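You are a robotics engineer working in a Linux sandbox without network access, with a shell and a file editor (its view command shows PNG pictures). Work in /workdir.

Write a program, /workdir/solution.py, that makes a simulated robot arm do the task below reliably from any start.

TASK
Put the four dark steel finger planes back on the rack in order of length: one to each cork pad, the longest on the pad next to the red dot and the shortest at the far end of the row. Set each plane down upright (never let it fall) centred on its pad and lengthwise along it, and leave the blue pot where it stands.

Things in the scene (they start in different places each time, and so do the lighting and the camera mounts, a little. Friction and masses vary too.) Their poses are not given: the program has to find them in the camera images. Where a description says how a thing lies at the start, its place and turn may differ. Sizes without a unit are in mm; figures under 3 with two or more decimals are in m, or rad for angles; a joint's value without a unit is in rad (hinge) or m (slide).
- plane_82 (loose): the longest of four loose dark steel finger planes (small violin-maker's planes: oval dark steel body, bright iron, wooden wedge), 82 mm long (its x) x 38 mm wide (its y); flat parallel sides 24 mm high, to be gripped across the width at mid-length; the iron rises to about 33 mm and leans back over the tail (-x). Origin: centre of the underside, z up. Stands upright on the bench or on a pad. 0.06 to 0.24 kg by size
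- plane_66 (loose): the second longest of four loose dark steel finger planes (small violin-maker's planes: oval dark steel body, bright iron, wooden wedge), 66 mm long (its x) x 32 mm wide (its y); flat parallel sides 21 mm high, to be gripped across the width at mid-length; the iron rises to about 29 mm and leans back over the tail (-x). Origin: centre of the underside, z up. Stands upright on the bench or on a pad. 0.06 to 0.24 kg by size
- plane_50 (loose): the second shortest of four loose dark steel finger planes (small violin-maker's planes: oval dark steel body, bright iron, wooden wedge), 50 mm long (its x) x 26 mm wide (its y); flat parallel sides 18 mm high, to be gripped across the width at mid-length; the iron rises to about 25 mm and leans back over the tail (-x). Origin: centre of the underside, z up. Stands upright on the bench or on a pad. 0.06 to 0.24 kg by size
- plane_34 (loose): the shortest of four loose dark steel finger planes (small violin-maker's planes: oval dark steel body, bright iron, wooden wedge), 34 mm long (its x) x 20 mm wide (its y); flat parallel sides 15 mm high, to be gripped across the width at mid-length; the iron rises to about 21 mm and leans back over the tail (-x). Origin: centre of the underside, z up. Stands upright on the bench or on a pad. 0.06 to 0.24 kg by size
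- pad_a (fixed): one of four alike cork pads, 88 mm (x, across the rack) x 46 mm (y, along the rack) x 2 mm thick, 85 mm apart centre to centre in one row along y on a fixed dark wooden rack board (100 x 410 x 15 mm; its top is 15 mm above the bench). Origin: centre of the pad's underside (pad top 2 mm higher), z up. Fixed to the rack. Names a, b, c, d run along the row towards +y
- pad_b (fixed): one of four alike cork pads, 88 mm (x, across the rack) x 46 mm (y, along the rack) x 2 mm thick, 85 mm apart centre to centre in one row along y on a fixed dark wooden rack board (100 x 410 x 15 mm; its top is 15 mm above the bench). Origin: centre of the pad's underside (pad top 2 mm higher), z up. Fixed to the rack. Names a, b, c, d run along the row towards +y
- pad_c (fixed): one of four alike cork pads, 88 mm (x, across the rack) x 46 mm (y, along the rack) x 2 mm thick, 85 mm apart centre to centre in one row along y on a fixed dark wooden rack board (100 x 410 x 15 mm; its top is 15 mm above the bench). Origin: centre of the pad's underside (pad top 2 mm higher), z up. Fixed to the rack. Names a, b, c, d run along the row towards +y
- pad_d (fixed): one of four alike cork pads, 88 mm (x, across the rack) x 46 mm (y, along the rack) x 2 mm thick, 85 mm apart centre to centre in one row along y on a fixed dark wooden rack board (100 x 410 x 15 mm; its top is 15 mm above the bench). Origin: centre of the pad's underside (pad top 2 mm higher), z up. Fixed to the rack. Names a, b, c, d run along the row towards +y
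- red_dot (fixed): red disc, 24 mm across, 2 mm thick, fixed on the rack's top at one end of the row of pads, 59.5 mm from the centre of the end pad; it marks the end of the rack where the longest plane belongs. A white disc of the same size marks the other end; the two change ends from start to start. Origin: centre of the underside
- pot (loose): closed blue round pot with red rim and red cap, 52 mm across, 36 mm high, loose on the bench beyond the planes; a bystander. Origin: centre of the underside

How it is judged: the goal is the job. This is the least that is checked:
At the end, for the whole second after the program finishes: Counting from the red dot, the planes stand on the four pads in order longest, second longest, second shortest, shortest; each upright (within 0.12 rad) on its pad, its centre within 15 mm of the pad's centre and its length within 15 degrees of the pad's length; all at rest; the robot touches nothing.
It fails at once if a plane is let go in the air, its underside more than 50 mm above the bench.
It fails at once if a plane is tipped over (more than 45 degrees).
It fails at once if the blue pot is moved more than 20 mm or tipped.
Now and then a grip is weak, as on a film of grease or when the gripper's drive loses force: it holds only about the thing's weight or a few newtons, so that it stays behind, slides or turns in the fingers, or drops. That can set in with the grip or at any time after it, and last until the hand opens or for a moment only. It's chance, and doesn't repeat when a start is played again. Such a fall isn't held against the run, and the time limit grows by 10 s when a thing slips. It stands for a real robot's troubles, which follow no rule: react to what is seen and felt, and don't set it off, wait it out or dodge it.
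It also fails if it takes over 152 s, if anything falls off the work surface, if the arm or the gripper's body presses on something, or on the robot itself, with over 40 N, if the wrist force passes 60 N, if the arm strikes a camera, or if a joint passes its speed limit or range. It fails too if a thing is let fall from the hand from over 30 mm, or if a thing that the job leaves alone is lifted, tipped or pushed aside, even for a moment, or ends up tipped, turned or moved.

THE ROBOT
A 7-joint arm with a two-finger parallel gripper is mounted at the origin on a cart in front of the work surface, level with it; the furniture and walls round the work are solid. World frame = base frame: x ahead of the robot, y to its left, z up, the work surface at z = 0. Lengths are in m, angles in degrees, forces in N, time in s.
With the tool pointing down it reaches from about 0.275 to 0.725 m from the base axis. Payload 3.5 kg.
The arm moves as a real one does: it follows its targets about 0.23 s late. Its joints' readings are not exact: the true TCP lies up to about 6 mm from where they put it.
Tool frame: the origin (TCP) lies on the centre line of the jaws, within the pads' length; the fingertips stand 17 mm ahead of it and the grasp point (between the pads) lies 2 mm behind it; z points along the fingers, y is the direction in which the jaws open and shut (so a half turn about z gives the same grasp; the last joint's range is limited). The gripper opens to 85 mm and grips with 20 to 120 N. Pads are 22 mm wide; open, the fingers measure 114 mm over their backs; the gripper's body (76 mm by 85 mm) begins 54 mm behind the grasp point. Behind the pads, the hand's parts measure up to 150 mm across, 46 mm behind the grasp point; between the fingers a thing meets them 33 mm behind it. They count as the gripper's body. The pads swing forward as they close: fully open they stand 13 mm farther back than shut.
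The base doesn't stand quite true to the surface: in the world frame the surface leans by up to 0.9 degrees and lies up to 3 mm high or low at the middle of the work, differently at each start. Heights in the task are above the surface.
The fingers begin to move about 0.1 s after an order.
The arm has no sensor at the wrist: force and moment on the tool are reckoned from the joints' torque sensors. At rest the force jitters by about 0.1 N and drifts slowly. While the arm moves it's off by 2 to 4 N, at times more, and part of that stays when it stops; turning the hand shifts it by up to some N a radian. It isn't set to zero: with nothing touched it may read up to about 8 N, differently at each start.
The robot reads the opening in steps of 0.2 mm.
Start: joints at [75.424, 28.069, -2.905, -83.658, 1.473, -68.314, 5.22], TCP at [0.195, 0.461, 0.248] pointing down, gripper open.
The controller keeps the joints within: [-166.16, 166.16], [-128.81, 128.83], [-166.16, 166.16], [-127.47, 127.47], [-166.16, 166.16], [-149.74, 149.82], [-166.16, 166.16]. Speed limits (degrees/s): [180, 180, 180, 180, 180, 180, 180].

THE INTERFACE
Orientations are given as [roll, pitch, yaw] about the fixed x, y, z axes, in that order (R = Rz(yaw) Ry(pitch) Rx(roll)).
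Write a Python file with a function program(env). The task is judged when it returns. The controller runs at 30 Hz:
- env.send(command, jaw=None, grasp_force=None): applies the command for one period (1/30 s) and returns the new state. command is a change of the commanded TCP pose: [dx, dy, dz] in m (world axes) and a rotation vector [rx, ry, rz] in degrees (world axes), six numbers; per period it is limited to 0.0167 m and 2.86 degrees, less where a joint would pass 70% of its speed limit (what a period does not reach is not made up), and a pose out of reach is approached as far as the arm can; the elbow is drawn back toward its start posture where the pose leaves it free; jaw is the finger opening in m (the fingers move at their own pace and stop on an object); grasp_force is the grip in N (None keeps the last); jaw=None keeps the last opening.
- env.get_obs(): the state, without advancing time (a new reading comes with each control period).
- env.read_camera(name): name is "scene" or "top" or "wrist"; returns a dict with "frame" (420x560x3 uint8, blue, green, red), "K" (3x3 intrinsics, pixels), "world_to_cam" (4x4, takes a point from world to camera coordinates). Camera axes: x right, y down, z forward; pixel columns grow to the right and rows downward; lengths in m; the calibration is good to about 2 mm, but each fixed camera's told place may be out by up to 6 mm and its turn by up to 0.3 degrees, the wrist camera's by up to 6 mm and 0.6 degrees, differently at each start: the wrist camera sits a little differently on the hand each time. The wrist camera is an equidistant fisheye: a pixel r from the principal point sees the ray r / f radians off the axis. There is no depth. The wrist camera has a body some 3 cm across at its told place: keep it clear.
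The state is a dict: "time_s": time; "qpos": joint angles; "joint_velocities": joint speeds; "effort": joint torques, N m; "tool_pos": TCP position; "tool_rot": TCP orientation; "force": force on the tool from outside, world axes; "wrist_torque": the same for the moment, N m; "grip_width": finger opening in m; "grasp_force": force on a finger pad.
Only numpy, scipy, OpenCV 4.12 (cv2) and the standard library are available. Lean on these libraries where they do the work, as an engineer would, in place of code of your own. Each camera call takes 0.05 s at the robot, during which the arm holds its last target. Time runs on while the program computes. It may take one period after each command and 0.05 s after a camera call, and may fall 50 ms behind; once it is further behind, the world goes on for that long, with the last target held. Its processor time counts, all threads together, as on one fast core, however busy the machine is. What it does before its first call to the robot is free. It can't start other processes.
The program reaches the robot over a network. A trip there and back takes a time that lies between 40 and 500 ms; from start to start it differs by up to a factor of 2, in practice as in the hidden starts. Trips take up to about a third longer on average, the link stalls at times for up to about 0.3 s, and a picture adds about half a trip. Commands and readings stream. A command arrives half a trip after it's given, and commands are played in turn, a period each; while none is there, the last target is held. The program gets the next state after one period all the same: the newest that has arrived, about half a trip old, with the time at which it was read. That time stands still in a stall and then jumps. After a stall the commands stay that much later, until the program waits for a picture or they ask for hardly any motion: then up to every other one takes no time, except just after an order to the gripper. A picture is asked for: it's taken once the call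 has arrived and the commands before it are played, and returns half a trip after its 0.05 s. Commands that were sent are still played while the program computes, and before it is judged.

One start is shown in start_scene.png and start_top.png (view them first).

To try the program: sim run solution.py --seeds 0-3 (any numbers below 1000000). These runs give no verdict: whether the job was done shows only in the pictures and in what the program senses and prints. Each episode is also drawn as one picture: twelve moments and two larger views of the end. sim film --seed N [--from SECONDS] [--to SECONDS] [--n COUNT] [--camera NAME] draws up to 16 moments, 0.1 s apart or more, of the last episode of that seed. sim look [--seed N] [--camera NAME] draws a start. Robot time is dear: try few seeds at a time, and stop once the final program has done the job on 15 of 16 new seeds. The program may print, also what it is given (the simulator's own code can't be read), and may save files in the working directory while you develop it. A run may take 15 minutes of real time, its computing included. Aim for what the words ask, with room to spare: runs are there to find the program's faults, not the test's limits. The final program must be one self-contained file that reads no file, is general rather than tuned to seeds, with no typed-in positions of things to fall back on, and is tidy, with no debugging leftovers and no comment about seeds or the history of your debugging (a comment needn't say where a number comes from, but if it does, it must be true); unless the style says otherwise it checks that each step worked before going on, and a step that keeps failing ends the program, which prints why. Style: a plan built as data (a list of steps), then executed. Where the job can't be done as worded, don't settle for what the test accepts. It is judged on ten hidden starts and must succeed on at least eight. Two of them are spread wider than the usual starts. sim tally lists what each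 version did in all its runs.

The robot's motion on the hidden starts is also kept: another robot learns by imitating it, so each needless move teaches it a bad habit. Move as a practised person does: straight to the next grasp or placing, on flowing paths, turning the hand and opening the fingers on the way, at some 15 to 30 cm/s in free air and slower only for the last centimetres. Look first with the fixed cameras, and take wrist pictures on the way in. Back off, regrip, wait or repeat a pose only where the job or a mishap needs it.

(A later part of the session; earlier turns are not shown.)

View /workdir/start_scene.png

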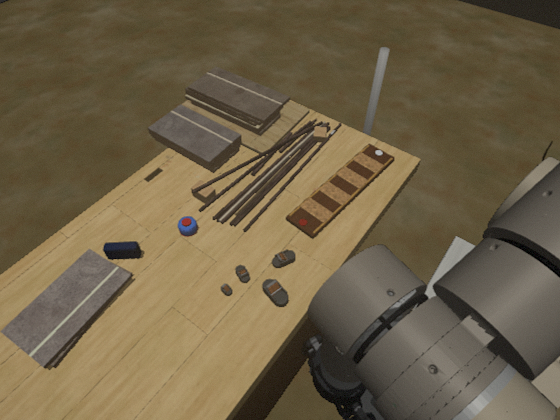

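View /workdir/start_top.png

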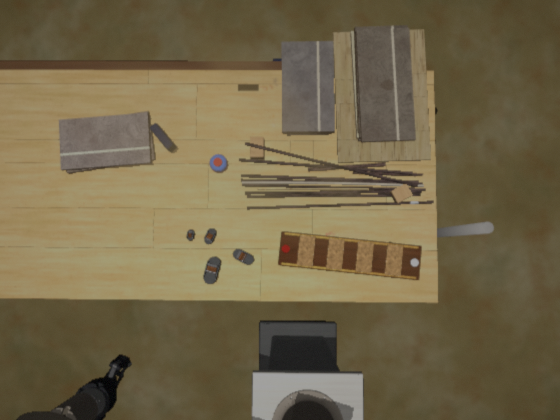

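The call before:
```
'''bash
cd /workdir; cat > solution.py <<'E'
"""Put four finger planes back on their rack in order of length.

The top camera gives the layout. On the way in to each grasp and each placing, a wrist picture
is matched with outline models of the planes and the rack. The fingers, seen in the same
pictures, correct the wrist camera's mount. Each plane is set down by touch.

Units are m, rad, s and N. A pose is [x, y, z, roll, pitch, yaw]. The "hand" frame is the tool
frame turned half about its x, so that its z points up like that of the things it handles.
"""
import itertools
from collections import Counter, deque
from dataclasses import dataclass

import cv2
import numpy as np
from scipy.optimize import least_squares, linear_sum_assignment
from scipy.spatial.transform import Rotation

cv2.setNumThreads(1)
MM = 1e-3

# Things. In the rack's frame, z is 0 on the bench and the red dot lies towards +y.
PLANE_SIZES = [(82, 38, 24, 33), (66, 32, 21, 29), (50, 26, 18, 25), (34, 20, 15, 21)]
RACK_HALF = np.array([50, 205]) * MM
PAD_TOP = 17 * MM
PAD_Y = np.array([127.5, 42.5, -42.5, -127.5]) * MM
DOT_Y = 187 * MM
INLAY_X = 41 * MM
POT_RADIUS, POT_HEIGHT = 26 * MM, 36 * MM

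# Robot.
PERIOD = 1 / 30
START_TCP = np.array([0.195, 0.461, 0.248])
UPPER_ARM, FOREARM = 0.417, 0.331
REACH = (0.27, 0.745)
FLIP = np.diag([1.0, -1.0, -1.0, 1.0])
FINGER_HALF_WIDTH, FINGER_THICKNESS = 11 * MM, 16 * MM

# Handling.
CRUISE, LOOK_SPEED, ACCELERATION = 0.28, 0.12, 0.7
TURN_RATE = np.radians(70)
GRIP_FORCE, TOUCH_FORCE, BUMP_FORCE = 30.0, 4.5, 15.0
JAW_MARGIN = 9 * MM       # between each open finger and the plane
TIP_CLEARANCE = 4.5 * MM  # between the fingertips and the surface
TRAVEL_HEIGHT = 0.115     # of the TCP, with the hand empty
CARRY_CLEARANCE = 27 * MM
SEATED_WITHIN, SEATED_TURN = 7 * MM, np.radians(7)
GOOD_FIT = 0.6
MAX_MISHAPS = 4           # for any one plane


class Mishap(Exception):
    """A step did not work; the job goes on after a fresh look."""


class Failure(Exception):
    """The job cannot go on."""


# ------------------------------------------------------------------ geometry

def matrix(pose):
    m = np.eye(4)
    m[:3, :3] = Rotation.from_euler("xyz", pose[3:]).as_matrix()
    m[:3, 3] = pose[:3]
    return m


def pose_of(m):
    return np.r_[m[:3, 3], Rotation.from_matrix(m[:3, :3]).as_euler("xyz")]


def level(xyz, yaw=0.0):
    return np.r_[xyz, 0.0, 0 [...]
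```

View /workdir/z.png

```text
1 0.07 0.99 True r 0.755 [15, 60, 53, 38] ['34', '50', '66', '82'] 0.0
2 0.05 0.87 True r 0.682 [86, 73, 47, 40] ['82', '66', '50', '34'] 0.0
3 0.06 0.96 True r 0.684 [72, 58, 58, 43] ['34', '50', '66', '82'] 0.0
4 the four planes are not all to be seen
5 0.06 0.7 True r 0.78 [123, 146, 39, 31] ['34', '50', '66', '82'] 0.0
6 0.07 0.86 True r 0.709 [22, 22, 26, 40] ['82', '66', '50', '34'] 0.0
7 the four planes are not all to be seen
8 0.07 0.97 True r 0.714 [78, 104, 53, 422] ['34', '50', '66', '82'] 0.017
9 0.06 0.97 True r 0.729 [66, 37, 227, 57] ['34', '50', '66', '82'] 0.0
10 0.06 0.59 True r 0.73 [74, 70, 49, 51] ['82', '66', '50', '34'] 0.0
11 0.05 0.45 True r 0.714 [33, 20, 39, 114] ['82', '66', '50', '34'] 0.0
12 0.06 0.67 True r 0.734 [87, 50, 49, 86] ['82', '66', '50', '34'] 0.0
13 the four planes are not all to be seen
14 0.05 0.69 True r 0.689 [41, 50, 48, 36] ['34', '50', '66', '82'] 0.0
15 the rack and its red dot are not to be seen
16 the four planes are not all to be seen
17 0.06 0.96 True r 0.648 [41, 57, 95, 16] ['82', '66', '50', '34'] 0.0
18 0.07 0.89 True r 0.702 [86, 59, 46, 55] ['34', '50', '66', '82'] 0.0
19 the four planes are not all to be seen
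20 0.06 0.54 True r 0.694 [47, 31, 17, 15] ['34', '50', '66', '82'] 0.0
21 0.06 0.71 True r 0.703 [53, 43, 53, 59] ['34', '50', '66', '82'] 0.0
22 the rack and its red dot are not to be seen
23 0.06 0.63 True r 0.755 [47, 69, 52, 51] ['34', '50', '66', '82'] 0.0
24 0.06 1.0 True r 0.732 [85, 88, 46, 93] ['34', '50', '66', '82'] 0.0
25 0.05 0.52 True r 0.697 [49, 17, 55, 24] ['34', '50', '66', '82'] 0.0
26 0.05 0.97 True r 0.69 [26, 32, 69, 19] ['34', '50', '66', '82'] 0.0
27 0.06 0.63 True r 0.702 [13, 28, 32, 86] ['82', '66', '50', '34'] 0.017
28 0.06 0.99 True r 0.736 [29, 60, 45, 61] ['82', '66', '50', '34'] 0.0
29 0.05 0.99 True r 0.643 [16, 83, 176, 16] ['82', '66', '50', '34'] 0.017
30 the four planes are not all to be seen
31 0.05 0.77 True r 0.737 [42, 57, 51, 44] ['34', '50', '66', '82'] 0.0
32 0.06 0.96 True r 0.697 [55, 21, 28, 32] ['34', '50', '66', '82'] 0.0
33 0.06 1.0 True r 0.686 [38, 34, 18, 26] ['34', '50', '66', '82'] 0.0
34 0.05 0.73 True r 0.665 [15, 94, 58, -17] ['82', '66', '50', '34'] 0.0
35 the rack and its red dot are not to be seen
36 0.06 0.5 True r 0.686 [65, 98, 96, 62] ['82', '66', '50', '34'] 0.0
37 0.05 0.96 True r 0.712 [40, 24, 27, 74] ['34', '50', '66', '82'] 0.0
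38 the four planes are not all to be seen
39 the rack and its red dot are not to be seen
40 0.05 0.82 True r 0.63 [26, 40, 98, 23] ['34', '50', '66', '82'] 0.0
41 the four planes are not all to be seen
42 0.07 0.57 True r 0.732 [30, 83, 101, 37] ['82', '66', '50', '34'] 0.0
43 the four planes are not all to be seen
44 0.05 0.99 True r 0.618 [53, 77, 55, 91] ['82', '66', '50', '34'] 0.017
45 0.06 0.99 True r 0.717 [56, 33, 111, 47] ['34', '50', '66', '82'] 0.0
46 0.07 0.92 True r 0.728 [73, 201, 186, 82] ['82', '66', '50', '34'] 0.0
47 0.05 0.96 True r 0.717 [66, 42, 28, 150] ['82', '66', '50', '34'] 0.0
48 0.06 0.7 True r 0.672 [45, 57, 43, 62] ['82', '66', '50', '34'] 0.0
```

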